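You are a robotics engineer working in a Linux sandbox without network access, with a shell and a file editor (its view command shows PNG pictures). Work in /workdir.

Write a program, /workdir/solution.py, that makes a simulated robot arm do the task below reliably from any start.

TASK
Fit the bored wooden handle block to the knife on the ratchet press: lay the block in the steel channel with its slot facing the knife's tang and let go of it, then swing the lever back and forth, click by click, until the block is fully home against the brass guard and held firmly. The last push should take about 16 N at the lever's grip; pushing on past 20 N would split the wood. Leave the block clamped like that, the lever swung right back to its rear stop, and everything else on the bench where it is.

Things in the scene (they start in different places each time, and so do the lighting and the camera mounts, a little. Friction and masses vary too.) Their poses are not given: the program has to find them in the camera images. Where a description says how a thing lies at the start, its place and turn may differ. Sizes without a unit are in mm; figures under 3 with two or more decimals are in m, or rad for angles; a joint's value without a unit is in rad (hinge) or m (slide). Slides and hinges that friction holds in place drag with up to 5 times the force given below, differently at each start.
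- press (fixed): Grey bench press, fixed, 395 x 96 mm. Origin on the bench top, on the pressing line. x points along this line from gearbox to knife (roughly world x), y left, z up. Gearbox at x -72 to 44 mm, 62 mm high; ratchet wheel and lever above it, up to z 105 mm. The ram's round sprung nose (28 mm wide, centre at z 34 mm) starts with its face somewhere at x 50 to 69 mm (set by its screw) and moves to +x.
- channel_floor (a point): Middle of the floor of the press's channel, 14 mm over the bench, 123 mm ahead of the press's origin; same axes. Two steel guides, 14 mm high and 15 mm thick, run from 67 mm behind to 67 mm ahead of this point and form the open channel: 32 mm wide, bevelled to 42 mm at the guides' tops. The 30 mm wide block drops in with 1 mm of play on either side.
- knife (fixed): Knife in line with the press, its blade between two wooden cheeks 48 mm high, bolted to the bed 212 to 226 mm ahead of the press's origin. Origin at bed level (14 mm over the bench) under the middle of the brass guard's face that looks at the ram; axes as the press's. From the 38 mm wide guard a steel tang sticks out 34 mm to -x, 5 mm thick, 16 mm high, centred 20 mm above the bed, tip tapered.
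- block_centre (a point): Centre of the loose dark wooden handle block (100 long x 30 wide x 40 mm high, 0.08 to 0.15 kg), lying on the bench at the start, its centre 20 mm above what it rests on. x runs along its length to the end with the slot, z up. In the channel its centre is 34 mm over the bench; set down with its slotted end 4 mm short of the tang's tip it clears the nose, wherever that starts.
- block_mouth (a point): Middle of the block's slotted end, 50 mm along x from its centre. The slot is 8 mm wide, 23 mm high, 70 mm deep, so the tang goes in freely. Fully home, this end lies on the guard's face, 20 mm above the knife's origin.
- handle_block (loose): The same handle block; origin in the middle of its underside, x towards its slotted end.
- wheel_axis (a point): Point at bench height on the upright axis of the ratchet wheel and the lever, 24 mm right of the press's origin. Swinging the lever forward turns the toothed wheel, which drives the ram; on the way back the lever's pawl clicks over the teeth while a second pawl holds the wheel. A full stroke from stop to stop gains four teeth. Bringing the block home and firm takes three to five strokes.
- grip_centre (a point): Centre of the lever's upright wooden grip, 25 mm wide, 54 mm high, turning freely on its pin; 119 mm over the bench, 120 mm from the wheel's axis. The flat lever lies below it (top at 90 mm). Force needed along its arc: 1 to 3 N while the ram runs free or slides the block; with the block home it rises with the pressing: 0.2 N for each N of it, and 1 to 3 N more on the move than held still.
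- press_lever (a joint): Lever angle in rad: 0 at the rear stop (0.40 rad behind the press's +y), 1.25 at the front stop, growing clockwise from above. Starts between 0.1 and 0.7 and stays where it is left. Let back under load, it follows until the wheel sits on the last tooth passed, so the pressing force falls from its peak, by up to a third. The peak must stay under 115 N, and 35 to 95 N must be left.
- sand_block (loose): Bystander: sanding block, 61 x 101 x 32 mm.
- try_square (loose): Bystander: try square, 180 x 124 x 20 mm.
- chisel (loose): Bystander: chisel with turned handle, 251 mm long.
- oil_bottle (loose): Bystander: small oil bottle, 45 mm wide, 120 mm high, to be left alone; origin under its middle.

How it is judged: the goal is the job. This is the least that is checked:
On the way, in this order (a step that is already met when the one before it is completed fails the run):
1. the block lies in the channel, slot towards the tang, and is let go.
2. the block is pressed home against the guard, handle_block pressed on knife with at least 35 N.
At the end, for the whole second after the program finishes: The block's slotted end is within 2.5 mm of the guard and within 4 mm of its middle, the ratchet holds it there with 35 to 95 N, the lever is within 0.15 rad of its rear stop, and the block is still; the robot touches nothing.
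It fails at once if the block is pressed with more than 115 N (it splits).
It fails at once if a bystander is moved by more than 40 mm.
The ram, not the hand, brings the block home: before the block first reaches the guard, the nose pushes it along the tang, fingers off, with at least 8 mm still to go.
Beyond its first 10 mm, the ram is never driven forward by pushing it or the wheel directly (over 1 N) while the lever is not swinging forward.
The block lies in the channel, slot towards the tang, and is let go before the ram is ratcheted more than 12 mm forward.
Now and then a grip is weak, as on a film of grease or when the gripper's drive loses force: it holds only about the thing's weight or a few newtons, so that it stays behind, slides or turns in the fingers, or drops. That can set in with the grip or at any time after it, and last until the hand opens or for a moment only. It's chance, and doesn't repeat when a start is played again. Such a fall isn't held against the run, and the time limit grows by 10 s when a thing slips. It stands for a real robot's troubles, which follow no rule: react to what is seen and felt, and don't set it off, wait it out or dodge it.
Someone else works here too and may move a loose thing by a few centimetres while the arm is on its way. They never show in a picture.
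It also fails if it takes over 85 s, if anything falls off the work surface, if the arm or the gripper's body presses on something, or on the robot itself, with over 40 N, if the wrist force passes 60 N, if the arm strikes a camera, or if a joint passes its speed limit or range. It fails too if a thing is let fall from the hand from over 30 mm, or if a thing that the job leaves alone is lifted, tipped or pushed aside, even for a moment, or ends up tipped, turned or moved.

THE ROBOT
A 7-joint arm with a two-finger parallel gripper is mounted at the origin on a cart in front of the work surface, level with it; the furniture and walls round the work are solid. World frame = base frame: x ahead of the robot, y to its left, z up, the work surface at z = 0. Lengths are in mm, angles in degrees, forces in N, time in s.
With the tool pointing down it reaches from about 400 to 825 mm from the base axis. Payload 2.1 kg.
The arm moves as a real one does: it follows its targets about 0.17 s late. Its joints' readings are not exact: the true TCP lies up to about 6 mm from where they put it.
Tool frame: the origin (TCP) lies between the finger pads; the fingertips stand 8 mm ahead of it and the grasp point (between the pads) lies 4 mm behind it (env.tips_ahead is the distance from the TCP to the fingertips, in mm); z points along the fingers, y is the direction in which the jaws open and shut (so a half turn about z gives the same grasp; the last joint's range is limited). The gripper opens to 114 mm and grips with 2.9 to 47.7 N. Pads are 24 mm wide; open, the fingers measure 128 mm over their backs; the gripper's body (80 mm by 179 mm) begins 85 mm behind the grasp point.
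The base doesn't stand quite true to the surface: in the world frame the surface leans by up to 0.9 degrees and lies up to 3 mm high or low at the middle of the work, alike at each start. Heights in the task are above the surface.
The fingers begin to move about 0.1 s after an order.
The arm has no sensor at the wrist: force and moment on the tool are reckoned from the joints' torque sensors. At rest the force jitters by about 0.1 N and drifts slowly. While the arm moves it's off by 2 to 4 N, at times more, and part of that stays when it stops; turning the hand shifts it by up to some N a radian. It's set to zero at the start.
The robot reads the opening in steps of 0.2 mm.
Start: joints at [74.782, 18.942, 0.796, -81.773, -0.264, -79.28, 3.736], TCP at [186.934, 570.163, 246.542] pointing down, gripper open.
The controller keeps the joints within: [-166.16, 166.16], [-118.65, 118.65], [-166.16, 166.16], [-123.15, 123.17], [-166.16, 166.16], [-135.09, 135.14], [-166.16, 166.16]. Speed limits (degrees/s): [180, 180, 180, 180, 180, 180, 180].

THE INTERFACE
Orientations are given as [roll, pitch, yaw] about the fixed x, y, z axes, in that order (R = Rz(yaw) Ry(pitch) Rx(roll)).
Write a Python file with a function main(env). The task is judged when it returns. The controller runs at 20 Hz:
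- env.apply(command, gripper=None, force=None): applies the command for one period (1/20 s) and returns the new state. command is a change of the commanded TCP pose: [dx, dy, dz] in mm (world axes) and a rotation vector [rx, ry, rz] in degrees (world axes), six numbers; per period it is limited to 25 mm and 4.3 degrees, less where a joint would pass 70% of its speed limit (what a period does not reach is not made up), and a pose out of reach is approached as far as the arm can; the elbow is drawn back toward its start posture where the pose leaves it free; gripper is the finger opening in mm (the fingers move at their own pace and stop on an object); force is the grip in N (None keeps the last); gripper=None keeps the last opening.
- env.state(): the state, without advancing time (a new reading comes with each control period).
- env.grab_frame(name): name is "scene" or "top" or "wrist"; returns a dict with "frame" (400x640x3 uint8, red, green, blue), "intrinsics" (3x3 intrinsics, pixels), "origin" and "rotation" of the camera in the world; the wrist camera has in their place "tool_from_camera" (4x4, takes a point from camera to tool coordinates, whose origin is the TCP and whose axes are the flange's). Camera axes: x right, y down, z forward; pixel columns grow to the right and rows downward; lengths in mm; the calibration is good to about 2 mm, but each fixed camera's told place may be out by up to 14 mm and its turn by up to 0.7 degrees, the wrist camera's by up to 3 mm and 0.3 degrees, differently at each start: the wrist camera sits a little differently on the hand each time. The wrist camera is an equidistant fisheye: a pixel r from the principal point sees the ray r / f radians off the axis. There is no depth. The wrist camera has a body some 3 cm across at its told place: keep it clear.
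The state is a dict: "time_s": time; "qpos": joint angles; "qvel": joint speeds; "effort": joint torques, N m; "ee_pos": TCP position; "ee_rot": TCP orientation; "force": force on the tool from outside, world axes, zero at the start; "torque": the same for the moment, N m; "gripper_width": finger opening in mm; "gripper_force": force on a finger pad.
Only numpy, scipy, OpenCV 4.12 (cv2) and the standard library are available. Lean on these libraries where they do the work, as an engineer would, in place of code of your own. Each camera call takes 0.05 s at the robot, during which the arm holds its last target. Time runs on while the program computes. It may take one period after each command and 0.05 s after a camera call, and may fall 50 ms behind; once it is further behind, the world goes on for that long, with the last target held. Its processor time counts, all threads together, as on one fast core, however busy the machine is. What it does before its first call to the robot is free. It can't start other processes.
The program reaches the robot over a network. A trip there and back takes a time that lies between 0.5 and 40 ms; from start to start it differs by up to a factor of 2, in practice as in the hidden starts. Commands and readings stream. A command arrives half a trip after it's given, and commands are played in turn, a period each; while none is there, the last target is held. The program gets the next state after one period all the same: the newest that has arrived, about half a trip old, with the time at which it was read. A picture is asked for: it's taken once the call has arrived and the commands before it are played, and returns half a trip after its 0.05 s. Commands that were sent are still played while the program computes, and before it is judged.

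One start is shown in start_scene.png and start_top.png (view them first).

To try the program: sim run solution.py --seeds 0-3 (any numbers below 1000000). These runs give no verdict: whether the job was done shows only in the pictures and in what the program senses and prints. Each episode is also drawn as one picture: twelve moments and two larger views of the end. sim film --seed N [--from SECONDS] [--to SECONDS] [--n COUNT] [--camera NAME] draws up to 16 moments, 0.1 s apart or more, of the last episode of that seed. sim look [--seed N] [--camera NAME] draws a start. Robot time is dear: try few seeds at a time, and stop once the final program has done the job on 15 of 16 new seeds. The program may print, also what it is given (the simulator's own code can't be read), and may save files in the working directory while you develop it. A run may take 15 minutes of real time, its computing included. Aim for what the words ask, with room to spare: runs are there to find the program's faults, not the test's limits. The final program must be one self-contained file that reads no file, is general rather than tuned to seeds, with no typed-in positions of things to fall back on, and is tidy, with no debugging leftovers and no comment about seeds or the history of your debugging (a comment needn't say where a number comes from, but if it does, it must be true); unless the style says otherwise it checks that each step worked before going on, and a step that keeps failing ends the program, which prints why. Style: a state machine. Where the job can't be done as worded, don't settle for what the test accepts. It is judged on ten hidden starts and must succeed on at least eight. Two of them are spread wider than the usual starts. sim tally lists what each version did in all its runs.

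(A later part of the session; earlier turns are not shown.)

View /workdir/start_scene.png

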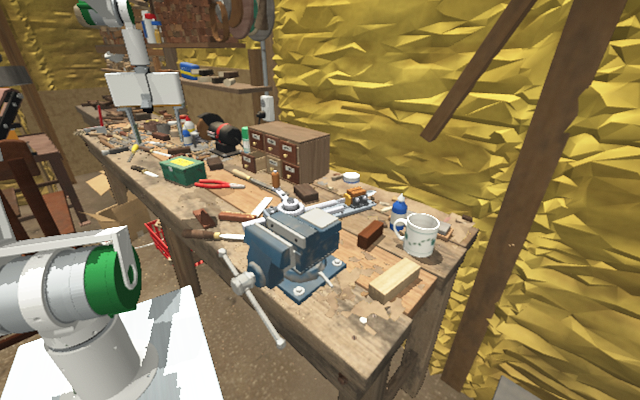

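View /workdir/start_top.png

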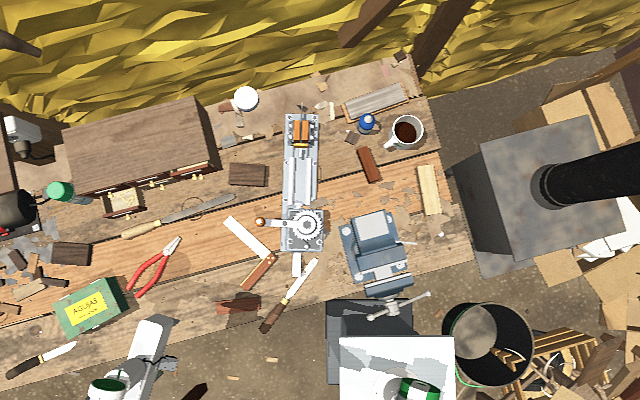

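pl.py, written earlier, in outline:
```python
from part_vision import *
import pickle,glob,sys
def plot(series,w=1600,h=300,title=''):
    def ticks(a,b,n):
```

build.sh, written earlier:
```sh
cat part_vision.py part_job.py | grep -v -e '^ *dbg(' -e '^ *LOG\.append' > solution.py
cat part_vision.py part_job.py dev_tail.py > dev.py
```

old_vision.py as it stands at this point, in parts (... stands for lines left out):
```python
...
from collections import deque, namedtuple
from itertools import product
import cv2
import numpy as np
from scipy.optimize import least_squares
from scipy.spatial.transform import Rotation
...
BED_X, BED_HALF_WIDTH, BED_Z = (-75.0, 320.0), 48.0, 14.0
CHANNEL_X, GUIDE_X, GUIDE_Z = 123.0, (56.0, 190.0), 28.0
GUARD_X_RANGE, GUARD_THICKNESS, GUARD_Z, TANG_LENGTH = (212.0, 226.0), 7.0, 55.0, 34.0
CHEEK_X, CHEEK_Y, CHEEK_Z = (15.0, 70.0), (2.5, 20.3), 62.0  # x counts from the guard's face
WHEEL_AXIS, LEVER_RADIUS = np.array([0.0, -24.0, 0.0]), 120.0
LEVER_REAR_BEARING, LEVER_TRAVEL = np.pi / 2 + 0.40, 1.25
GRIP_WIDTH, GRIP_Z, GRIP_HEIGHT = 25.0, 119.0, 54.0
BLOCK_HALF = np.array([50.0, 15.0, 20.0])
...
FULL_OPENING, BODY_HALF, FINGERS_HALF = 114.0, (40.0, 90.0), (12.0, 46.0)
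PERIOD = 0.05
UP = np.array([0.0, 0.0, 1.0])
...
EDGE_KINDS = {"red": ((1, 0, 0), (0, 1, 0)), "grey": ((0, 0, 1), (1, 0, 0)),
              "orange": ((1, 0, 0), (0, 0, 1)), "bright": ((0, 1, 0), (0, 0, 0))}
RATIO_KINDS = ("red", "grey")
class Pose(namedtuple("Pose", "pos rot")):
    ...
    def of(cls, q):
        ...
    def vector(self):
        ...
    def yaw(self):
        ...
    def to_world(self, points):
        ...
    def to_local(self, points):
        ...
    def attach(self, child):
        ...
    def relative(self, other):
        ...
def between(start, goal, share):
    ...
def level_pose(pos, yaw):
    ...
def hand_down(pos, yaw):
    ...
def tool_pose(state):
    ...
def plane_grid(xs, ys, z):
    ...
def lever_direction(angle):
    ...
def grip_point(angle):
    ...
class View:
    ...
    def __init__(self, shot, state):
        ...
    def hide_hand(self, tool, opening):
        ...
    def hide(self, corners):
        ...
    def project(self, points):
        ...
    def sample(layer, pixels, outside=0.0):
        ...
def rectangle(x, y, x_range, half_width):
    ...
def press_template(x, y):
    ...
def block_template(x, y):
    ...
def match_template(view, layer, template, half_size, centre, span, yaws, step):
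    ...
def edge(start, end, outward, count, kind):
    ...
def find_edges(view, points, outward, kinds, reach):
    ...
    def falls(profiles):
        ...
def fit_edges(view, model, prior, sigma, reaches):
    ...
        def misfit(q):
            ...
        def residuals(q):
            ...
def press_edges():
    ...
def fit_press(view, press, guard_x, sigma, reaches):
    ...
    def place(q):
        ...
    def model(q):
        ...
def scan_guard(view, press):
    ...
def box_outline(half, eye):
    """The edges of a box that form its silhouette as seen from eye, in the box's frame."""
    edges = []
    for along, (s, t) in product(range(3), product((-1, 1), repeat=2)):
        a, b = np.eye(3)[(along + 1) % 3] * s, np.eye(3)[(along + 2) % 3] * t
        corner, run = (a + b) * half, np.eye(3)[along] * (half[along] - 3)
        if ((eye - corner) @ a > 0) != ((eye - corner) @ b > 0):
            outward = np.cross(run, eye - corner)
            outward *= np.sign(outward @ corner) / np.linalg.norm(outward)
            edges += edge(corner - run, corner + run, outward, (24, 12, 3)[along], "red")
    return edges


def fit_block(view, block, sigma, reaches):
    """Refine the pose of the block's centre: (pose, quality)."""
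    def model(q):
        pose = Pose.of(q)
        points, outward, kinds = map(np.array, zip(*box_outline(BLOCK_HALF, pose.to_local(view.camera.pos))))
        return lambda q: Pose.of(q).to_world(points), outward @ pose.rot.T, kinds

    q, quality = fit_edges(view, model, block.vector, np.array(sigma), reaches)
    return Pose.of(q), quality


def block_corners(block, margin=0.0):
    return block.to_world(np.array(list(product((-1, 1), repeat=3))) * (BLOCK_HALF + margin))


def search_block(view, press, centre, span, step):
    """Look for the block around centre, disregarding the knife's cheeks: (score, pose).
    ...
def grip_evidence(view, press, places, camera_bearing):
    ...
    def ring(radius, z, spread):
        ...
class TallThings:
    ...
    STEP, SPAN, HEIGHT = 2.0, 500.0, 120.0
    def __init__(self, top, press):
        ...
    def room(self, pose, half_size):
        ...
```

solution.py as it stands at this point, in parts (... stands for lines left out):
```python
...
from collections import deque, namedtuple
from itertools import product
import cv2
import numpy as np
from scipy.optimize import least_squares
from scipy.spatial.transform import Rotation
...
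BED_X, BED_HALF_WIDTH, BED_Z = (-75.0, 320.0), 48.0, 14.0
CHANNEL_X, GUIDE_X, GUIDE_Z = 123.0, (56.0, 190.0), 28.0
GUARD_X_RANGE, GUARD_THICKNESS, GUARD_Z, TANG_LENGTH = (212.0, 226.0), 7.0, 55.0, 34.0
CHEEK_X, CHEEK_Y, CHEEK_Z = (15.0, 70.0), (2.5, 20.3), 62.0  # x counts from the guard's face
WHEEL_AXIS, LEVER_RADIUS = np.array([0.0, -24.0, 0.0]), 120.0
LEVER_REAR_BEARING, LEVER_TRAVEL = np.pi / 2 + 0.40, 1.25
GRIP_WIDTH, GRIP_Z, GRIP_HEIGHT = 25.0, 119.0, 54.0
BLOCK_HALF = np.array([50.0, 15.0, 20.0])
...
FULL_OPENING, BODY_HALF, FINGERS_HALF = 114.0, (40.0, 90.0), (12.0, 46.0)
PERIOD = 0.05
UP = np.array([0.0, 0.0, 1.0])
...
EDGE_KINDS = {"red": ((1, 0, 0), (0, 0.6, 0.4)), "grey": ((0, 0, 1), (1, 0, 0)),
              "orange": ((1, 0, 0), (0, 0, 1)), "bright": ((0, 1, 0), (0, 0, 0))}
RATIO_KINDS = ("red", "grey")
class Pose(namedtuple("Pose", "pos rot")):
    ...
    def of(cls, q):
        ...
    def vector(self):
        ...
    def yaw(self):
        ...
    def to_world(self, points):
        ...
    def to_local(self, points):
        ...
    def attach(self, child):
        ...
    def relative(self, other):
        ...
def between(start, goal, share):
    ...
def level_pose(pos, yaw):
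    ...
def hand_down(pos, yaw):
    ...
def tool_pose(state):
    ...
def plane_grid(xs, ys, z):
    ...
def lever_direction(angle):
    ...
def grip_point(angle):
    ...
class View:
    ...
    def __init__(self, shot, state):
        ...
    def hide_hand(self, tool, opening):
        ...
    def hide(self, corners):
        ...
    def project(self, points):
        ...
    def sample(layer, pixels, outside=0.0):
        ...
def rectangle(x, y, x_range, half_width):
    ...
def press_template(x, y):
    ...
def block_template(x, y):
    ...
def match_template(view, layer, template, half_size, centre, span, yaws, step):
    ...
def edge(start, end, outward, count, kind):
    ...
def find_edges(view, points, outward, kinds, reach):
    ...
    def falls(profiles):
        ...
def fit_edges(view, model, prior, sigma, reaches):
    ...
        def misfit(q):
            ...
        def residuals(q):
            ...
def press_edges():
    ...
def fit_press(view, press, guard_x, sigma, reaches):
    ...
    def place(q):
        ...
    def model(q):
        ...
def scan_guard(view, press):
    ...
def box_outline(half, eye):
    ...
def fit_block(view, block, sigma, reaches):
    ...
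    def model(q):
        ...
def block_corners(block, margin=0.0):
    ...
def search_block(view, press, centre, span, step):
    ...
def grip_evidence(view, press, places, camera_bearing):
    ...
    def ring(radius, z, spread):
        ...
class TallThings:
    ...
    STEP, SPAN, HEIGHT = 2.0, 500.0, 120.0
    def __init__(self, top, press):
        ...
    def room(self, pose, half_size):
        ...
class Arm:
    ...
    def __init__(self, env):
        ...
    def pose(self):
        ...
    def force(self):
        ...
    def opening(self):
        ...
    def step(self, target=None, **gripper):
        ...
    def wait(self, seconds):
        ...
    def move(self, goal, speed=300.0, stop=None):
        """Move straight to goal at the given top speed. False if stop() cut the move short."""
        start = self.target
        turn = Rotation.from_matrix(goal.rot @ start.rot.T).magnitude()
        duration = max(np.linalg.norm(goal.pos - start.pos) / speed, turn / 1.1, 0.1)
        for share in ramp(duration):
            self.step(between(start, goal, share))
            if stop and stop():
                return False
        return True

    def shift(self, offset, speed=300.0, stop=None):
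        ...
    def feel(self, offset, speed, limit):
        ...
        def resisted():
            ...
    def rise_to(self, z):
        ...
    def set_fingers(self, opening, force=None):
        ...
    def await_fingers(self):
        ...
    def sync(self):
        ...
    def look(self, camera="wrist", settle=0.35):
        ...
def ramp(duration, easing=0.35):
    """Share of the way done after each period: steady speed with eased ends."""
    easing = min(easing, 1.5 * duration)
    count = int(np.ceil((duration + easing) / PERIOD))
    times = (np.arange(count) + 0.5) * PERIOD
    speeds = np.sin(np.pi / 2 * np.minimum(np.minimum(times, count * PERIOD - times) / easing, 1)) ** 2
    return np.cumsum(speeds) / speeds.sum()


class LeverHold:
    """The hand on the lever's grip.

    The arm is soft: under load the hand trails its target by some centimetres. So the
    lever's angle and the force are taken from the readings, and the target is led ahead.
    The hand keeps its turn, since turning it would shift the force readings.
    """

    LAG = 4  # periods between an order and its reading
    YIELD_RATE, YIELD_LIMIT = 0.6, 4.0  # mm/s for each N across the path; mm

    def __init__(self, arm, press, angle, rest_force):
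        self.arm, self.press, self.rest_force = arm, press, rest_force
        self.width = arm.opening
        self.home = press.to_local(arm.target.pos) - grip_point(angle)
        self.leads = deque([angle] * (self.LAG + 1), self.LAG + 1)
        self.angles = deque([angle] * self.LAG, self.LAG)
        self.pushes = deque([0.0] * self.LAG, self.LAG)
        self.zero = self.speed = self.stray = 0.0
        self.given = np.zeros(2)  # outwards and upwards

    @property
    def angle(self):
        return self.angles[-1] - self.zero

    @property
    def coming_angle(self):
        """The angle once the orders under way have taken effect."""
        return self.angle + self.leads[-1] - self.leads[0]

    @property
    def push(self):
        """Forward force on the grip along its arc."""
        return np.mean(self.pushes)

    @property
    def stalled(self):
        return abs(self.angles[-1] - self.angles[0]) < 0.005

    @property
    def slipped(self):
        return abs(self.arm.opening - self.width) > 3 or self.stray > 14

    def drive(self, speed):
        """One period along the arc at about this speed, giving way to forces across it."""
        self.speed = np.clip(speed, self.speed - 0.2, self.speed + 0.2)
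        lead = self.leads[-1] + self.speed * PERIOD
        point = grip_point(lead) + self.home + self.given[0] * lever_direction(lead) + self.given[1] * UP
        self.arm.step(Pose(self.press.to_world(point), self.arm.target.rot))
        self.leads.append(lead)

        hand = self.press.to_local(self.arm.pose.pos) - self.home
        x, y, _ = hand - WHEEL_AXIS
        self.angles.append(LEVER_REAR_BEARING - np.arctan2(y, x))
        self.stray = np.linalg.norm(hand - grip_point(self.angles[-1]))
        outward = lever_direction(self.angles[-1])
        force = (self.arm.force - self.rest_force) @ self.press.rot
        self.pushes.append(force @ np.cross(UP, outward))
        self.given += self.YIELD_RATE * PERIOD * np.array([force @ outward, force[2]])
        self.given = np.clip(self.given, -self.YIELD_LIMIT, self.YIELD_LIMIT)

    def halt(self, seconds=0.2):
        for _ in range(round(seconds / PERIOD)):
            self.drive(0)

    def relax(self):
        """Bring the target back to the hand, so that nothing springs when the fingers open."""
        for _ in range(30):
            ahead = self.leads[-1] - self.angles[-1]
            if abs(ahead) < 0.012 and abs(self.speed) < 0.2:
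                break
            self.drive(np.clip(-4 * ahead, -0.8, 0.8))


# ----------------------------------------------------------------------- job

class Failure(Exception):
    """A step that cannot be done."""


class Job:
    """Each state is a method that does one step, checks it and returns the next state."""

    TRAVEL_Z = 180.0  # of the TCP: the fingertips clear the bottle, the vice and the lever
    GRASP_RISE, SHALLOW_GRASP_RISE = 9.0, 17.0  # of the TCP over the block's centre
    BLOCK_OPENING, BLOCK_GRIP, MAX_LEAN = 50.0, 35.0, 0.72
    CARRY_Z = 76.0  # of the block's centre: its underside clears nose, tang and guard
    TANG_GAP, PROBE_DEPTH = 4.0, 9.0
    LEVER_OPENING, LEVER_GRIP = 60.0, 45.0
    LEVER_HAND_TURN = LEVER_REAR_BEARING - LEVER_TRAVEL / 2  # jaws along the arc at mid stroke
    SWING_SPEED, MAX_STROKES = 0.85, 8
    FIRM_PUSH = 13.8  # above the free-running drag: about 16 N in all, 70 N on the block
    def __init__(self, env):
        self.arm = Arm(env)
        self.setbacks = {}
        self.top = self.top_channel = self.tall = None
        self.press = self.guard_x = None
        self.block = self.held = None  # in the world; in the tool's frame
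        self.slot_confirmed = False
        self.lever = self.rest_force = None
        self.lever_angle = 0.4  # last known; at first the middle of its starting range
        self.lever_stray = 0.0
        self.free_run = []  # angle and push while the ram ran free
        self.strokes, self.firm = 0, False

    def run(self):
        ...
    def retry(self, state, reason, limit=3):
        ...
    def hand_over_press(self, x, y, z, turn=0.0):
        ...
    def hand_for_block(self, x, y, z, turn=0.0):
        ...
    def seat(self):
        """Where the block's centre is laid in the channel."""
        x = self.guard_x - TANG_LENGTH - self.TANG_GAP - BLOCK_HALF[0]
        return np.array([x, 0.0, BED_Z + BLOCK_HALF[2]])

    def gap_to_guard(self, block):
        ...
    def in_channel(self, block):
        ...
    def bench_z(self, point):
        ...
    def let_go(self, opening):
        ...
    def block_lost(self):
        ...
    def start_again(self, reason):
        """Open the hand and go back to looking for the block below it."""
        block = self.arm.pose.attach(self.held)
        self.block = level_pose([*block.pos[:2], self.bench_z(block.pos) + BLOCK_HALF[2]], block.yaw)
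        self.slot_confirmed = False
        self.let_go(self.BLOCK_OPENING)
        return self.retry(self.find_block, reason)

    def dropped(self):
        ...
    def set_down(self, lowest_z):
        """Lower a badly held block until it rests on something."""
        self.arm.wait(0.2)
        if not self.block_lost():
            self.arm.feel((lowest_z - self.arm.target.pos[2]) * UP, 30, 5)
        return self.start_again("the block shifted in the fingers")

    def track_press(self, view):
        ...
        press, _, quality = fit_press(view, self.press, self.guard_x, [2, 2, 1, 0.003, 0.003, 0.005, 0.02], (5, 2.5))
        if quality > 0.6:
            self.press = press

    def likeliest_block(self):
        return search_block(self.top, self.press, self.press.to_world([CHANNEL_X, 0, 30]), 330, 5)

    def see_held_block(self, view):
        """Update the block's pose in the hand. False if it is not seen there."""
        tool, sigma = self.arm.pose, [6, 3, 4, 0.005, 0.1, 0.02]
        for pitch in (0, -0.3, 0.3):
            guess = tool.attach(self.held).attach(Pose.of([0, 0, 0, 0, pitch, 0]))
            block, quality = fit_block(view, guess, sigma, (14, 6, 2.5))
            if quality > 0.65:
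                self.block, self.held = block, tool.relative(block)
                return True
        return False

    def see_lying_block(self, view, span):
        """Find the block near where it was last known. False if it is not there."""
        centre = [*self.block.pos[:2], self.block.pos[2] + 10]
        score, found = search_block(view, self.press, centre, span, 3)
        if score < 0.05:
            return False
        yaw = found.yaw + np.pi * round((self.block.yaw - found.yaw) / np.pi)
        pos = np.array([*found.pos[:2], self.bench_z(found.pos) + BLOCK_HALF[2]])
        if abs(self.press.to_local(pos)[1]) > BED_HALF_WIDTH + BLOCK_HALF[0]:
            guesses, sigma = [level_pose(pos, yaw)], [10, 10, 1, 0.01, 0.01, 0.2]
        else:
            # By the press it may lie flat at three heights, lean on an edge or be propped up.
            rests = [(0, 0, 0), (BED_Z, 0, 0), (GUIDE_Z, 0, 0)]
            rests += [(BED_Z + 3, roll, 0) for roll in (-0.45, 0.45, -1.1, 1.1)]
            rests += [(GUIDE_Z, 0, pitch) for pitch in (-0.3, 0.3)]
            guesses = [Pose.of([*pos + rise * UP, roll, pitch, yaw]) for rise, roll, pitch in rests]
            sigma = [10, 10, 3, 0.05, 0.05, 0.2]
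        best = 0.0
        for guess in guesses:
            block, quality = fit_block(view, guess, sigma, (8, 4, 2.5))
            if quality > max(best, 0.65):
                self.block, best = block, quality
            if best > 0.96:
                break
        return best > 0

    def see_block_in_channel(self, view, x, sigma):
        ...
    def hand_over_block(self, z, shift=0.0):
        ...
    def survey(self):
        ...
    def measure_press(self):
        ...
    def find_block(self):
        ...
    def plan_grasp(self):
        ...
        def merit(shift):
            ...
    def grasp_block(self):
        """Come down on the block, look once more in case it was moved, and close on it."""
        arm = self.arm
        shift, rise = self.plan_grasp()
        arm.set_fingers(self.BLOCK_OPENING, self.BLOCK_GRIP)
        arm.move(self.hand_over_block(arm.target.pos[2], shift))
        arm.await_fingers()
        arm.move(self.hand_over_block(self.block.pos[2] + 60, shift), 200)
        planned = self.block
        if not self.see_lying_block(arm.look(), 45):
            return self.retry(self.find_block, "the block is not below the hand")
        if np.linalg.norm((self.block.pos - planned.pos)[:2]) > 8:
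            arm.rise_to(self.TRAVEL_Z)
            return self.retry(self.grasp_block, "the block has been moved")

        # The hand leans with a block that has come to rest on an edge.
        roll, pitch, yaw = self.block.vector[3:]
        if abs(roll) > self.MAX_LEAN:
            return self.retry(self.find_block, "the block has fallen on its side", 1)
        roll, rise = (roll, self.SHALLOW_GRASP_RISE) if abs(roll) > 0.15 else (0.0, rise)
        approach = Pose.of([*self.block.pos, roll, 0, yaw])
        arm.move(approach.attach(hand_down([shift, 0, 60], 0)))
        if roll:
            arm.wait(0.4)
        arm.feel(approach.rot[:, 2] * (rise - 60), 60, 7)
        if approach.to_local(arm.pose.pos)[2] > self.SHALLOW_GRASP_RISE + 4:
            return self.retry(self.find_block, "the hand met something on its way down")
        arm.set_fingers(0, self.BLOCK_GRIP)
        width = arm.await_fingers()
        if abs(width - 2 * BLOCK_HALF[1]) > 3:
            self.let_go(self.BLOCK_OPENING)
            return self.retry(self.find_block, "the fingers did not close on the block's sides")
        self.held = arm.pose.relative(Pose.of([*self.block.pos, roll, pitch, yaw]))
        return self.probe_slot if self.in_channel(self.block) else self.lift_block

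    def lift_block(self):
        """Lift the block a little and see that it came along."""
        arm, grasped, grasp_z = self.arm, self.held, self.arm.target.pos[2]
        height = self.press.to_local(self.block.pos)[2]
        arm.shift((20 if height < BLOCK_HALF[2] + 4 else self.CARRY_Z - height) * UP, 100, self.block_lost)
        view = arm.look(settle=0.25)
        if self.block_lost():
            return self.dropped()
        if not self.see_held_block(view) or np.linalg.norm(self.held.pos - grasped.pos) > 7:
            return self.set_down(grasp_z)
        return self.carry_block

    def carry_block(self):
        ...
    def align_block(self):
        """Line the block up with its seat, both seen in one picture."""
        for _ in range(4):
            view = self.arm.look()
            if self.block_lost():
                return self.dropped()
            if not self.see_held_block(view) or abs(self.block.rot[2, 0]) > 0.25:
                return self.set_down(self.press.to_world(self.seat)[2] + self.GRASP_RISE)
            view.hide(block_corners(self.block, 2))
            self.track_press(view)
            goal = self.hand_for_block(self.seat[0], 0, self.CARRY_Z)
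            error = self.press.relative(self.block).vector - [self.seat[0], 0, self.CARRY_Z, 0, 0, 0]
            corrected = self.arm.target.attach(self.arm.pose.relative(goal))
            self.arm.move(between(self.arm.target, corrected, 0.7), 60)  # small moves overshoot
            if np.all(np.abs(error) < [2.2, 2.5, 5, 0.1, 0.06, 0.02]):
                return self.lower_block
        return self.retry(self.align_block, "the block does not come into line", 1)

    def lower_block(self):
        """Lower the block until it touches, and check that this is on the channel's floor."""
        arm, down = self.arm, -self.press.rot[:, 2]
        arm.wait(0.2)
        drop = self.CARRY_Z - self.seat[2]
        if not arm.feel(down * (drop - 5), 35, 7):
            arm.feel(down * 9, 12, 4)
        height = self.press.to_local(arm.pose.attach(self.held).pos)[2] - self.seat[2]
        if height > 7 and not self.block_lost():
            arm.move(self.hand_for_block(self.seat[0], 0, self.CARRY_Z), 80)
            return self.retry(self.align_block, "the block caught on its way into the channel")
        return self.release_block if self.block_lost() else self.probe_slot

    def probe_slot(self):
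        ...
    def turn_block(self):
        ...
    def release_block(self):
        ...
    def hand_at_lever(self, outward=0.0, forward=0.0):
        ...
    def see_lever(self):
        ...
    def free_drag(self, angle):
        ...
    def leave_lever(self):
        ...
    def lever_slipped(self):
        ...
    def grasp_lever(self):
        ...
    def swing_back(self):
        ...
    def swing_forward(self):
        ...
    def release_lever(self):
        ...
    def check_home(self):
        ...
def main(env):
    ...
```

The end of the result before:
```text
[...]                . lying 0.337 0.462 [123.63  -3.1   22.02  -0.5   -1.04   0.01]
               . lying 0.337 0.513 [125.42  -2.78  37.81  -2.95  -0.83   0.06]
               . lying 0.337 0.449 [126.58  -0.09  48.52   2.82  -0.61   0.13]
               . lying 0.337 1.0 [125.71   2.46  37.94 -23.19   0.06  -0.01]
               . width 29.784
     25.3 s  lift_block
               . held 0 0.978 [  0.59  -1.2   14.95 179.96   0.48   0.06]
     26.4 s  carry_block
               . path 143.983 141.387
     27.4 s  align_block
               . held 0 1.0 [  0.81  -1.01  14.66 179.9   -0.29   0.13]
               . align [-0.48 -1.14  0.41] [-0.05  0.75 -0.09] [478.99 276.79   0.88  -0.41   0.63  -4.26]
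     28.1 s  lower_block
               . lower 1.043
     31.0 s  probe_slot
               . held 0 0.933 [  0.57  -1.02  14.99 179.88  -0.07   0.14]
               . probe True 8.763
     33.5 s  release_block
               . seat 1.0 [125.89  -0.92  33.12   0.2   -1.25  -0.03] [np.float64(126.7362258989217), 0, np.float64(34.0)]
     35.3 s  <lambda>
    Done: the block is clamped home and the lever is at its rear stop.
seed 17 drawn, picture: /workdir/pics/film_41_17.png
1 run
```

```bash
cd /workdir; python3 - <<'E'
import pickle,glob,numpy as np
S=pickle.load(open(sorted(glob.glob('d/r_*'))[-1],'rb'))['states']
f=np.array([np.linalg.norm(s[0]['force']) for s in S]); t=np.array([s[0]['time_s'] for s in S]); print('peak at',t[f.argmax()],f.max(),'after 17.7 s:',f[t>17.7].max())
E
awk 'length>120{print FILENAME": "FNR}' solution.py; grep -n -i -e dbg -e LOG\\. -e seed solution.py; md5sum solution.py; sim run solution.py --seeds 300-307 > r2.txt; grep -v -E ' s  [a-z_]+$|printed|drawn' r2.txt
```

```text
peak at 18.2083 41.82098490426351 after 17.7 s: 41.82098490426351
01e7fc1172f2e59c52dc77f5d07f8b9a  solution.py
seed 300: ran (47.41 s, 0.36 s of it while the program computed)
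  peaks (forces smoothed over 0.04 s; joint_speed as a share of its limit): {'wrist_N': 17.29, 'joint_speed': 0.27}; upsets: ['handle_block was moved 15 mm at 3.6 s']
             last push: 18.2 N at the grip, about 69 N on the block
             gap to the guard: -0.5 mm
    Done: the block is clamped home and the lever is at its rear stop.
seed 301: ran (52.23 s, 0.38 s of it while the program computed)
  peaks (forces smoothed over 0.04 s; joint_speed as a share of its limit): {'wrist_N': 17.42, 'joint_speed': 0.29}; upsets: ['handle_block was moved 23 mm at 3.4 s']
             last push: 17.8 N at the grip, about 70 N on the block
             gap to the guard: 0.3 mm
    Done: the block is clamped home and the lever is at its rear stop.
seed 302: ran (26.18 s, 0.63 s of it while the program computed)
  peaks (forces smoothed over 0.04 s; joint_speed as a share of its limit): {'wrist_N': 17.24, 'joint_speed': 0.21}; upsets: ['handle_block was moved 35 mm at 2.1 s']
             setback: the block caught on its way into the channel
             setback: the block caught on its way into the channel
             setback: the block caught on its way into the channel
    Giving up: the block caught on its way into the channel.
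seed 303: ran (50.53 s, 0.29 s of it while the program computed)
  peaks (forces smoothed over 0.04 s; joint_speed as a share of its limit): {'wrist_N': 18.24, 'joint_speed': 0.28}
             last push: 19.7 N at the grip, about 70 N on the block
             gap to the guard: -0.0 mm
    Done: the block is clamped home and the lever is at its rear stop.
seed 304: ran (51.27 s, 0.37 s of it while the program computed)
  peaks (forces smoothed over 0.04 s; joint_speed as a share of its limit): {'wrist_N': 18.37, 'joint_speed': 0.27}
             last push: 18.0 N at the grip, about 70 N on the block
             gap to the guard: 0.3 mm
    Done: the block is clamped home and the lever is at its rear stop.
seed 305: ran (51.85 s, 0.28 s of it while the program computed)
  peaks (forces smoothed over 0.04 s; joint_speed as a share of its limit): {'wrist_N': 17.85, 'joint_speed': 0.28}; upsets: ['handle_block was moved 32 mm at 3.2 s']
             last push: 19.2 N at the grip, about 69 N on the block
             gap to the guard: -0.5 mm
    Done: the block is clamped home and the lever is at its rear stop.
seed 306: ran (51.78 s, 0.42 s of it while the program computed)
  peaks (forces smoothed over 0.04 s; joint_speed as a share of its limit): {'wrist_N': 17.56, 'joint_speed': 0.42}; upsets: ['handle_block was moved 31 mm at 3.1 s']
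             last push: 17.4 N at the grip, about 70 N on the block
             gap to the guard: -0.4 mm
    Done: the block is clamped home and the lever is at its rear stop.
seed 307: ran (51.49 s, 0.35 s of it while the program computed)
  peaks (forces smoothed over 0.04 s; joint_speed as a share of its limit): {'wrist_N': 18.42, 'joint_speed': 0.4}
             last push: 18.2 N at the grip, about 71 N on the block
             gap to the guard: -1.0 mm
    Done: the block is clamped home and the lever is at its rear stop.
8 run
```

```bash
cd /workdir; sim run dev.py --seeds 302 | head -60; cat > a.py <<'E'
from pl import *
np.set_printoptions(precision=1,suppress=True,linewidth=170)
o=pickle.load(open(sorted(glob.glob('d/r_*'))[-1],'rb'))
for s,c,k in o['states']:
    if 11.5<s['time_s']<15.5: print(round(s['time_s'],2),s['ee_pos'],s['force'],c[:3])
F=o['frames'][3:9]
im=[f[1]['frame'][...,::-1] for f in F]
cv2.imwrite('m.png',np.vstack([np.hstack(im[:3]),np.hstack(im[3:])]))
E
python3 a.py
```

View /workdir/m.png

```text
seed 302: ran (25.52 s, 0.45 s of it while the program computed)
  peaks (forces smoothed over 0.04 s; joint_speed as a share of its limit): {'wrist_N': 15.7, 'joint_speed': 0.24}; upsets: ['handle_block was moved 35 mm at 2.0 s']
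  printed:
      0.0 s  survey
               . survey 0.388 0.349 [491.73 273.26   0.     0.     0.     3.  ] [589.77 132.49  30.     0.     0.     0.47]
      0.1 s  measure_press
               . press 0.972 213.736 [476.09 279.09  -2.04  -0.26   0.2    1.46]
      2.8 s  find_block
               . lying 0.201 0.897 [  57.18 -131.18   18.99    0.35   -0.15   -1.91]
      4.3 s  grasp_block
               . room 4.0 False 4.059 43.426
               . lying 0.228 0.962 [  57.47 -131.33   20.1     0.22   -0.46   -1.77]
               . width 29.784
      8.8 s  lift_block
               . held 0 0.951 [ -3.12  -0.35   9.   179.9    1.09   0.04]
      9.6 s  carry_block
               . path 13.417 13.417
     11.1 s  align_block
               . held 0 0.828 [ -8.18  -0.48   5.42 179.9   -5.59   0.16]
               . align [-6.66 -2.21  4.91] [ 0.07  6.66 -0.19] [477.08 279.65  -2.81  -0.33   0.2    1.45]
               . held 0 0.897 [ -7.29  -0.36   4.53 179.9   -8.44   0.02]
               . align [-1.47 -0.61  1.98] [0.03 5.04 0.15] [477.32 279.72  -2.94  -0.37   0.16   1.39]
               . held 0 0.964 [ -6.18  -0.45   3.53 179.88 -11.21   0.22]
               . align [0.54 0.22 2.7 ] [ 0.05  4.2  -0.08] [477.3  279.8   -3.43  -0.36   0.13   1.37]
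               . held 0 1.0 [ -6.07  -0.35   3.13 179.9  -11.34   0.09]
               . align [-0.11  0.42  1.53] [0.04 1.34 0.12] [477.48 279.58  -3.65  -0.37   0.17   1.38]
     13.8 s  lower_block
               . lower 20.505
             setback: the block caught on its way into the channel
     15.8 s  align_block
               . held 0 1.0 [ -6.19  -0.41   1.47 179.92 -11.39   0.04]
               . align [-1.27 -1.9   2.  ] [-0.01  0.07  0.03] [477.49 280.07  -3.81  -0.34   0.16   1.35]
     16.5 s  lower_block
               . lower 20.908
             setback: the block caught on its way into the channel
     18.6 s  align_block
               . held 0 0.714 [ -2.59  -0.35   8.73 179.89   1.44   0.01]
               . align [ 4.42 -2.11 -6.05] [ -0.04 -12.83  -0.14] [477.39 279.98  -3.83  -0.32   0.16   1.4 ]
               . held 0 0.815 [ -9.25  -0.09   5.18 179.91  -5.89  -0.36]
               . align [-4.59 -0.82  2.56] [0.12 3.36 0.33] [476.91 279.93  -3.77  -0.38   0.13   1.44]
               . held 0 0.964 [ -6.5   -0.02   0.22 179.88 -11.59  -0.22]
               . align [-0.14  1.15  3.94] [-0.05  6.9   0.07] [477.38 279.5   -3.18  -0.38   0.14   1.39]
               . held 0 0.667 [ -1.35  -0.25   7.39 179.87  -2.93  -0.1 ]
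               . align [ 6.45 -0.38 -4.08] [-0.04 -6.56 -0.16] [477.46 279.82  -3.89  -0.33   0.08   1.38]
             setback: the block does not come into line
     21.4 s  align_block
               . held 0 1.0 [ -6.68  -0.34   0.93 179.87 -11.48  -0.05]
               . align [-4.   -0.95  5.27] [-0.    6.47 -0.14] [477.14 280.28  -3.99  -0.35   0.09   1.45]
               . held 0 0.69 [ -2.1   -0.15   7.74 179.95  -0.11  -0.13]
               . align [ 4.78  1.24 -5.57] [ 0.06 -9.25  0.1 ] [477.45 279.58  -3.83  -0.32   0.05   1.38]
               . held 0 0.929 [ -7.92  -0.32   2.5  179.95  -8.73  -0.13]
               . align [-5.   -1.09  4.51] [ 0.04  5.68 -0.02] [477.21 280.16  -4.03  -0.35   0.06   1.42]
               . held 0 1.0 [ -6.52  -0.3    0.31 179.93 -11.59   0.13]
               . align [-0.11  1.3   2.43] [ 0.03  4.77 -0.17] [477.54 279.56  -3.88  -0.35  -0.     1.37]
    Giving up: the block does not come into line.
seed 302 drawn, picture: /workdir/pics/film_50_302.png
1 run
11.57 [604.8 280.7  82.9] [-1.4 -3.1 -1.9] [ 0.1  0.1 -0.1]
11.62 [604.7 280.8  82.9] [-1.4 -2.8 -1.9] [ 1.   0.4 -0.7]
11.67 [604.9 280.8  83. ] [-1.4 -3.1 -1.8] [ 1.9  0.8 -1.3]
11.72 [606.6 280.9  82.1] [-2.2 -2.1 -0.8] [ 1.   0.4 -0.7]
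11.77 [609.4 280.2  80.6] [-1.1 -2.9 -1.3] [ 0.1  0.1 -0.1]
11.82 [609.  280.5  79.7] [-1.9 -1.6 -0.7] [0. 0. 0.]
11.87 [607.5 281.2  79.1] [-1.8 -2.3 -0.2] [0. 0. 0.]
11.92 [607.3 283.2  78.7] [-1.2 -2.4 -0.6] [0. 0. 0.]
11.97 [607.4 284.6  78.7] [-2.5 -1.2 -1.2] [0. 0. 0.]
12.02 [607.9 284.   78.9] [-1.9 -1.7 -1.4] [0. 0. 0.]
12.07 [608.3 283.2  79.1] [-2.4 -2.1 -1.1] [0. 0. 0.]
12.12 [608.6 282.8  79.3] [-2.6 -1.8 -1.5] [0. 0. 0.]
12.24 [608.9 282.4  79.8] [-3.  -1.1 -0.7] [ 0.  0. -0.]
12.29 [608.9 282.4  79.9] [-3.4 -1.1 -0.7] [ 0.2  0.1 -0.2]
12.34 [609.1 282.4  79.9] [-2.7 -1.  -0.6] [ 0.3  0.2 -0.4]
12.39 [609.7 281.7  79.8] [-2.5 -0.4 -1.1] [ 0.2  0.1 -0.2]
12.44 [610.5 280.   79.6] [-1.3 -1.3 -1.5] [ 0.  0. -0.]
12.49 [610.3 279.9  79.5] [-2.4 -1.  -1.2] [0. 0. 0.]
12.54 [609.9 280.9  79.5] [-1.7 -0.9 -1.3] [0. 0. 0.]
12.59 [609.3 282.4  79.5] [-1.1 -1.4 -0.3] [0. 0. 0.]
12.64 [608.7 284.3  79.4] [-2.6 -0.7 -0.7] [0. 0. 0.]
12.69 [608.8 284.5  79.3] [-1.8 -1.1 -0.6] [0. 0. 0.]
12.74 [609.  283.9  79.3] [-2.2 -1.4 -0.4] [0. 0. 0.]
12.79 [609.3 283.5  79.3] [-1.4 -1.7 -0.5] [0. 0. 0.]
12.92 [609.5 283.1  79.2] [-1.5 -1.3 -0.4] [-0.  -0.  -0.1]
12.97 [609.5 283.1  79.2] [-1.5 -1.2 -0.5] [-0.1 -0.  -0.4]
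13.02 [609.7 283.   79.1] [-1.6 -1.  -0.3] [-0.3 -0.1 -0.7]
13.07 [610.2 282.3  78.9] [-0.7 -1.7 -0.3] [-0.1 -0.  -0.4]
13.12 [610.7 280.7  78.5] [-1.1 -2.2 -1.2] [-0.  -0.  -0.1]
13.17 [610.3 280.   78.2] [-1.9 -1.2 -0.4] [0. 0. 0.]
13.22 [609.7 280.9  78. ] [-1.9 -1.7 -0.5] [0. 0. 0.]
13.27 [609.  282.2  77.9] [-2.2 -1.2  0.4] [0. 0. 0.]
13.32 [608.3 283.9  77.8] [-1.6 -0.8 -0.9] [0. 0. 0.]
13.37 [608.1 284.8  77.7] [-1.6 -1.1 -1. ] [0. 0. 0.]
13.42 [608.3 284.3  77.7] [-1.3 -2.  -0.7] [0. 0. 0.]
13.47 [608.5 283.8  77.7] [-1.3 -1.6 -1.1] [0. 0. 0.]
13.59 [608.8 283.3  77.6] [-1.4 -1.4 -1.2] [ 0. -0. -0.]
13.64 [608.8 283.2  77.6] [-1.5 -1.3 -1.3] [ 0.  -0.1 -0.2]
13.69 [608.9 283.2  77.6] [-1.6 -0.9 -1.4] [ 0.  -0.1 -0.4]
13.74 [609.1 282.9  77.5] [-1.8 -1.2 -1. ] [ 0.  -0.1 -0.2]
13.79 [609.3 282.4  77.3] [-2.  -1.3 -1.2] [ 0. -0. -0.]
13.84 [609.3 281.8  77. ] [-2.  -1.1 -1. ] [0. 0. 0.]
13.89 [609.3 281.6  76.8] [-2.5 -0.4 -0.9] [0. 0. 0.]
13.94 [609.3 281.6  76.7] [-2.5 -0.3 -0.4] [0. 0. 0.]
13.99 [609.2 281.8  76.7] [-2.8 -0.5 -0.6] [0. 0. 0.]
14.04 [609.1 282.1  76.7] [-2.7 -0.2 -0.2] [-0. -0. -0.]
14.09 [609.1 282.3  76.6] [-2.5 -0.4 -0.6] [-0.  -0.  -0.2]
14.14 [609.  282.5  76.6] [-2.4 -0.7 -0.4] [-0.  -0.  -0.5]
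14.19 [608.9 282.7  76.6] [-2.3 -1.  -0.2] [-0.  -0.  -0.8]
14.24 [608.9 282.8  76.5] [-2.1 -1.1 -0.5] [-0.  -0.  -1.2]
14.29 [609.  282.9  76.4] [-2.5 -1.  -0.8] [-0.  -0.  -1.5]
14.34 [609.  283.   76.2] [-2.  -1.  -0.9] [-0.  -0.  -1.7]
14.39 [609.2 283.   75.9] [-2.4 -1.6 -0.8] [-0.  -0.  -1.7]
14.44 [609.4 283.   75.5] [-2.1 -1.8 -1. ] [-0.  -0.  -1.7]
14.49 [609.6 283.   74.2] [-2.3 -1.5 -0.9] [-0.  -0.  -1.7]
14.54 [609.4 282.9  72.5] [-2.3 -1.4 -0.7] [-0.  -0.  -1.7]
14.59 [609.3 282.8  70.4] [-1.8 -1.4 -0.4] [-0.  -0.  -1.7]
14.64 [609.2 282.7  68.3] [-1.8 -1.5 -0.4] [-0.  -0.  -1.7]
14.69 [609.1 282.7  66.3] [-1.3 -1.7 -0.3] [-0.  -0.  -1.7]
14.74 [609.1 282.6  64.3] [-2.  -1.5 -0.2] [-0.  -0.  -1.7]
14.79 [609.  282.6  62.4] [-2.1 -1.2 -0.1] [-0.  -0.  -1.7]
14.84 [609.  282.5  60.5] [-1.9 -1.8  0.8] [-0.  -0.  -1.7]
14.89 [609.  282.5  58.7] [-2.2 -0.8  0.7] [-0.  -0.  -1.7]
14.94 [608.9 282.4  56.9] [-4.  -1.2  4.4] [-0.  -0.  -1.7]
14.99 [609.  282.8  56.5] [-5.6 -2.5  8.1] [-0.  -0.  -1.7]
15.04 [609.1 282.7  56.1] [-8.6 -3.  13.2] [0.  0.  0.3]
15.09 [609.  282.7  55.5] [-9.1 -3.3 14. ] [0. 0. 2.]
15.14 [608.8 282.7  54.7] [-9.8 -3.1 14.6] [0.  0.  3.7]
15.19 [608.8 282.7  54.7] [-9.4 -3.1 13.1] [0. 0. 2.]
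15.24 [608.8 282.7  54.7] [-8.7 -3.  12.8] [0.  0.  0.3]
15.29 [608.8 282.6  54.8] [-6.6 -2.5 10.9] [-0. -0.  0.]
15.34 [608.8 282.6  54.9] [-5.4 -2.3  8.7] [-0.  -0.   0.4]
15.39 [608.8 282.5  55. ] [-4.3 -2.   7.6] [-0.  -0.1  1.1]
15.44 [608.5 282.4  55. ] [-3.7 -1.6  5.7] [-0.1 -0.1  2. ]
15.49 [607.8 282.2  54.8] [-2.3 -0.3  4.3] [-0.1 -0.1  2.8]
```

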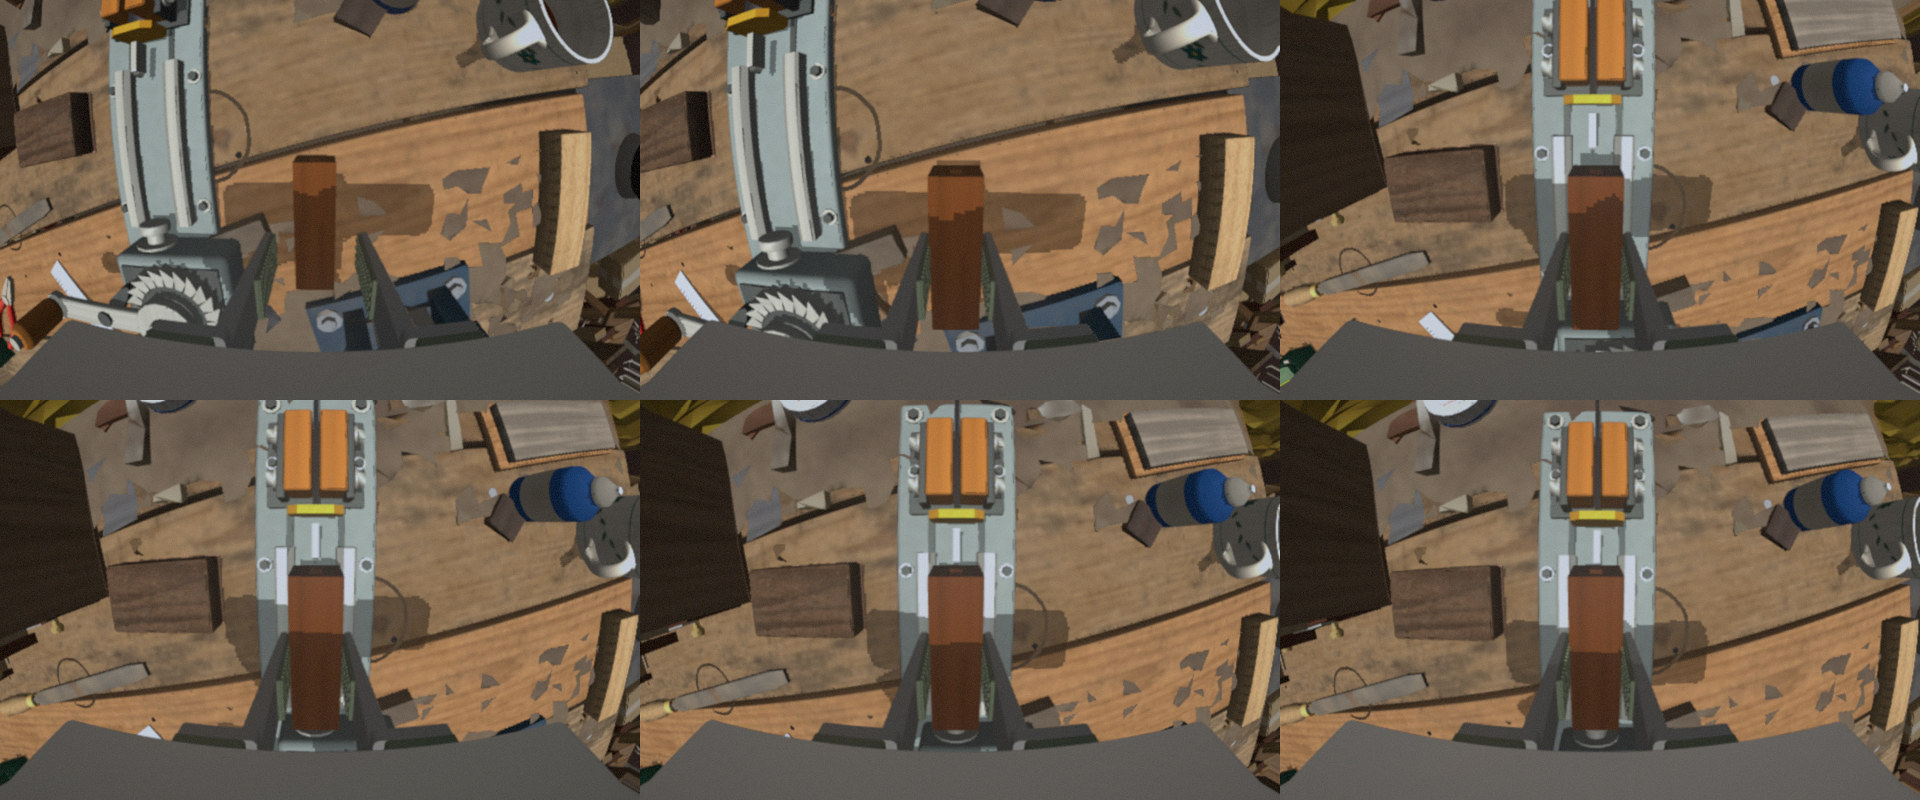

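```bash
cd /workdir; cp part_vision.py old_vision.py; python3 - <<'E'
s=open('part_vision.py').read()
def rep(a,b):
    global s
    assert s.count(a)==1,(s.count(a),a)
    s=s.replace(a,b)
a=s.index('def fit_block'); b=s.index('def block_corners')
s=s[:a]+'''def fit_block(view, guess, sigma, reaches):
    """Refine the pose of the block's centre: (pose, quality).

    A sheen can take the colour out of the upright faces and leave only the top, so both
    outlines are tried. Where both fit, the one that moves the block less is believed.
    """
    def fit(half, centre):
        def model(q):
            pose = Pose.of(q)
            points, outward, kinds = map(np.array, zip(*box_outline(half, pose.to_local(view.camera.pos) - centre)))
            return lambda q: Pose.of(q).to_world(points + centre), outward @ pose.rot.T, kinds

        q, quality = fit_edges(view, model, guess.vector, np.array(sigma), reaches)
        return Pose.of(q), quality

    def merit(result):
        block, quality = result
        return quality - 0.03 * np.linalg.norm(block_corners(block) - block_corners(guess), axis=1).mean()

    return max(fit(BLOCK_HALF, 0 * UP), fit(BLOCK_HALF * [1, 1, 0], BLOCK_HALF[2] * UP), key=merit)


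'''+s[b:]
rep('''        if ((eye - corner) @ a > 0) != ((eye - corner) @ b > 0):''','''        if half[along] and ((eye - corner) @ a > 0) != ((eye - corner) @ b > 0):''')
open('part_vision.py','w').write(s)
s=open('part_job.py').read()
rep('turn / 1.1, 0.1)','turn / 1.1, 0.2)')
rep('35.0, 0.72','35.0, 0.6')
rep('''        x = self.guard_x - TANG_LENGTH - self.TANG_GAP - BLOCK_HALF[0]''','''        x = self.guard_x - TANG_LENGTH - self.TANG_GAP - BLOCK_HALF[0] + self.seat_trim''')
rep('''        self.slot_confirmed = False
        self.lever =''','''        self.seat_trim, self.slot_confirmed = 0.0, False
        self.lever =''')
rep('''        arm.wait(0.2)
        drop =''','''        free = arm.wait(0.2)
        drop =''')
rep('''        if height > 7 and not self.block_lost():
''','''        if height > 7 and not self.block_lost():
            # Try further from what it met: that pushes it off, or else the nose is the higher.
            along = (arm.force - free) @ self.press.rot[:, 0]
            self.seat_trim += 2.5 * np.sign(along if abs(along) > 2 else height - 31)
''')
rep('''        approach = Pose.of(''','''        pitch = pitch if abs(pitch) > 0.1 else 0.0
        approach = Pose.of(''')
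open('part_job.py','w').write(s)
E
sh build.sh
cat > a.py <<'E'
import sys,importlib,pickle,glob,numpy as np
M=importlib.import_module(sys.argv[1]); globals().update(vars(M))
np.set_printoptions(precision=2,suppress=True,linewidth=190)
H=[]
for n,f in enumerate(sorted(glob.glob('d/r_*'))):
  o=pickle.load(open(f,'rb')); prev=None; held=None
  for fr in o['frames'][2:]:
    s=fr[2]; tool=tool_pose(s); v=View(*fr[1:])
    if abs(s['gripper_width']-30)<1 and prev is not None:
      if held is None:
        pv,pt=prev; far=level_pose([2000,0,0],0); sc,c=search_block(pv,far,[*pt.pos[:2],pt.pos[2]-50],30,3); yaw=c.yaw+np.pi*round((pt.yaw-c.yaw)/np.pi)
        b,ql=fit_block(pv,level_pose([*c.pos[:2],pt.pos[2]-60],yaw),[10,10,1,.01,.01,.2],(8,4,2.5))
        zs=[x[0]['ee_pos'][2] for x in o['states'] if s['time_s']-1.3<x[0]['time_s']<s['time_s']]
        held=Pose.of([pt.to_local(b.pos)[0],0,b.pos[2]*0+np.clip(min(zs)-b.pos[2],7,18),np.pi,0,0]); h0=held.pos.copy()
      b,q=fit_block(v,tool.attach(held),[6,3,4,.005,.1,.02],(14,6,2.5)); r=tool.relative(b)
      if q>.65: held=r
      H.append([n,s['time_s'],ql,q,*(r.pos-h0),np.degrees(r.vector[4])])
    else: prev=(v,tool); held=None
H=np.array(H); print(sys.argv[1],len(H),H[:,2:].mean(0),H[:,2:].std(0)); print(H[(abs(H[:,7])>2.5)|(H[:,3]<.8)|(abs(H[:,4])>3)|(H[:,0]==H[-1,0])])
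E
python3 a.py old_vision > o1 & python3 a.py part_vision > o2; wait; cat o1 o2
```

```text
old_vision 108 [ 0.95  0.95 -0.04 -0.79 -1.52 -1.41] [0.12 0.1  1.55 1.25 2.62 3.05]
[[  2.     8.88   1.     0.79   0.33   0.01  17.14  -1.01]
 [ 17.    29.19   0.99   0.47   3.68   1.19  -0.06  -1.75]
 [ 18.    11.78   0.97   0.48   1.2   -0.05  -1.14  -4.26]
 [ 19.    11.76   0.99   0.48   4.43   1.1   -0.4   -0.26]
 [ 22.     9.68   0.96   0.89  -3.01  -3.87  -6.64  -9.19]
 [ 22.    11.75   0.96   0.97  -3.2   -3.73  -5.55  -9.81]
 [ 26.     9.58   0.96   0.95   0.22  -0.33  -0.38   0.9 ]
 [ 26.    11.52   0.96   0.83  -4.73  -0.53  -4.61  -5.87]
 [ 26.    12.19   0.96   0.9   -3.96  -0.47  -4.95  -8.55]
 [ 26.    12.87   0.96   0.97  -2.91  -0.34  -5.77 -11.22]
 [ 26.    13.54   0.96   1.    -2.82  -0.27  -6.24 -11.29]
 [ 26.    16.27   0.96   1.    -2.92  -0.39  -7.9  -11.45]
 [ 26.    19.     0.96   0.71   0.66  -0.33  -0.64   1.72]
 [ 26.    19.82   0.96   0.81  -6.    -0.12  -4.31  -5.73]
 [ 26.    20.5    0.96   0.93  -3.34  -0.11  -8.94 -11.43]
 [ 26.    21.18   0.96   0.67   1.93  -0.25  -2.07  -2.78]
 [ 26.    21.87   0.96   1.    -3.47  -0.2   -8.24 -11.38]
 [ 26.    22.54   0.96   0.71   0.88  -0.11  -1.13   0.97]
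 [ 26.    23.27   0.96   0.81  -5.39  -0.18  -5.78  -6.96]
 [ 26.    23.95   0.96   1.    -3.3   -0.24  -8.74 -11.53]]
part_vision 108 [ 0.95  0.96  0.34 -0.79 -0.83 -0.45] [0.11 0.09 0.82 1.22 1.34 1.38]
[[  2.     8.88   1.     0.72  -1.59  -0.03  10.79 -11.69]
 [ 17.    29.19   0.99   0.47   3.68   1.19  -0.06  -1.75]
 [ 18.    11.78   0.97   0.48   1.2   -0.05  -1.14  -4.26]
 [ 19.    11.76   0.99   0.48   4.43   1.1   -0.4   -0.26]
 [ 26.     9.58   0.96   0.97   1.08  -0.4   -0.83  -0.42]
 [ 26.    11.52   0.96   1.     1.    -0.45  -0.9   -0.42]
 [ 26.    12.19   0.96   1.     0.12  -0.42   0.31  -1.53]
 [ 26.    12.87   0.96   1.    -0.01  -0.26   0.64  -1.62]
 [ 26.    13.54   0.96   1.     0.08  -0.23   0.42  -1.48]
 [ 26.    16.27   0.96   1.     0.56  -0.49  -0.2   -0.11]
 [ 26.    19.     0.96   1.     0.53  -0.41  -0.16   1.96]
 [ 26.    19.82   0.96   1.     0.49  -0.34   0.2    0.89]
 [ 26.    20.5    0.96   1.     0.89  -0.26  -0.44   1.38]
 [ 26.    21.18   0.96   1.     0.72  -0.41  -0.08   1.24]
 [ 26.    21.87   0.96   1.     0.68  -0.37  -0.19   1.05]
 [ 26.    22.54   0.96   1.     0.56  -0.34  -0.19   1.96]
 [ 26.    23.27   0.96   1.     0.69  -0.4   -0.24   1.12]
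 [ 26.    23.95   0.96   1.     0.89  -0.15  -0.35   1.32]]
```

```bash
cd /workdir; python3 - <<'E'
s=open('part_job.py').read()
def rep(a,b):
    global s
    assert s.count(a)==1,(s.count(a),a)
    s=s.replace(a,b)
rep('''        if not self.see_held_block(view) or np.linalg.norm(self.held.pos - grasped.pos) > 7:''','''        if not self.see_held_block(view):''')
rep('''        arm, grasped, grasp_z = self.arm, self.held, self.arm.target.pos[2]''','''        arm, grasp_z = self.arm, self.arm.target.pos[2]''')
rep(''' or abs(self.block.rot[2, 0]) > 0.25:''',''':''')
a=s.index('    def see_held_block'); b=s.index('    def see_lying_block')
s=s[:a]+'''    def see_held_block(self, view):
        """Refine the block's pose in the hand. False if it is gone, or has slid or turned."""
        tool = self.arm.pose
        expected = tool.attach(self.held)
        block, quality = fit_block(view, expected, [6, 3, 4, 0.005, 0.1, 0.02], (14, 6, 2.5))
        change = expected.relative(block).vector
        dbg('held', quality, tool.relative(block), change)
        if quality < 0.65 or np.linalg.norm(change[[0, 2]]) > 7 or abs(change[4]) > 0.1:
            return False
        self.block, self.held = block, tool.relative(block)
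        return True

'''+s[b:]
open('part_job.py','w').write(s)
E
sh build.sh; python3 -m pyflakes solution.py; awk 'length>120{print FILENAME": "FNR}' solution.py; md5sum solution.py;  sim run solution.py --seeds 302 | grep -v -E ' s  [a-z_]+$|printed|drawn'; sim run solution.py --seeds 400-407 > r3.txt; grep -v -E ' s  [a-z_]+$|printed|drawn' r3.txt
```

```text
e7d55bfc0ac3b90aada00e1f2871ddcc  solution.py
seed 302: ran (47.4 s, 0.29 s of it while the program computed)
  peaks (forces smoothed over 0.04 s; joint_speed as a share of its limit): {'wrist_N': 17.31, 'joint_speed': 0.27}; upsets: ['handle_block was moved 35 mm at 2.0 s']
             last push: 18.4 N at the grip, about 72 N on the block
             gap to the guard: 0.2 mm
    Done: the block is clamped home and the lever is at its rear stop.
1 run
seed 400: ran (52.01 s, 0.54 s of it while the program computed)
  peaks (forces smoothed over 0.04 s; joint_speed as a share of its limit): {'wrist_N': 16.37, 'joint_speed': 0.27}
             last push: 17.2 N at the grip, about 69 N on the block
             gap to the guard: -0.7 mm
    Done: the block is clamped home and the lever is at its rear stop.
seed 401: ran (47.79 s, 0.29 s of it while the program computed)
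  peaks (forces smoothed over 0.04 s; joint_speed as a share of its limit): {'wrist_N': 17.2, 'joint_speed': 0.27}; upsets: ['handle_block was moved 19 mm at 3.7 s']
             last push: 17.6 N at the grip, about 69 N on the block
             gap to the guard: -0.5 mm
    Done: the block is clamped home and the lever is at its rear stop.
seed 402: ran (52.34 s, 0.38 s of it while the program computed)
  peaks (forces smoothed over 0.04 s; joint_speed as a share of its limit): {'wrist_N': 16.78, 'joint_speed': 0.27}; upsets: ['handle_block was moved 20 mm at 3.3 s']
             last push: 17.7 N at the grip, about 70 N on the block
             gap to the guard: -0.6 mm
    Done: the block is clamped home and the lever is at its rear stop.
seed 403: ran (52.51 s, 0.33 s of it while the program computed)
  peaks (forces smoothed over 0.04 s; joint_speed as a share of its limit): {'wrist_N': 17.93, 'joint_speed': 0.27}; upsets: ['handle_block was moved 28 mm at 3.4 s']
             last push: 17.3 N at the grip, about 70 N on the block
             gap to the guard: 0.2 mm
    Done: the block is clamped home and the lever is at its rear stop.
seed 404: ran (53.46 s, 0.32 s of it while the program computed)
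  peaks (forces smoothed over 0.04 s; joint_speed as a share of its limit): {'wrist_N': 17.25, 'joint_speed': 0.42}; upsets: ['handle_block was moved 27 mm at 3.6 s']
             last push: 18.0 N at the grip, about 70 N on the block
             gap to the guard: -0.9 mm
    Done: the block is clamped home and the lever is at its rear stop.
seed 405: ran (53.17 s, 0.47 s of it while the program computed)
  peaks (forces smoothed over 0.04 s; joint_speed as a share of its limit): {'wrist_N': 17.29, 'joint_speed': 0.28}
             last push: 17.2 N at the grip, about 69 N on the block
             gap to the guard: -0.4 mm
    Done: the block is clamped home and the lever is at its rear stop.
seed 406: ran (52.7 s, 0.5 s of it while the program computed)
  peaks (forces smoothed over 0.04 s; joint_speed as a share of its limit): {'wrist_N': 17.32, 'joint_speed': 0.27}
             last push: 16.7 N at the grip, about 70 N on the block
             gap to the guard: -0.4 mm
    Done: the block is clamped home and the lever is at its rear stop.
seed 407: ran (48.75 s, 0.33 s of it while the program computed)
  peaks (forces smoothed over 0.04 s; joint_speed as a share of its limit): {'wrist_N': 16.41, 'joint_speed': 0.44}
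             last push: 16.4 N at the grip, about 70 N on the block
             gap to the guard: 0.4 mm
    Done: the block is clamped home and the lever is at its rear stop.
8 run
```

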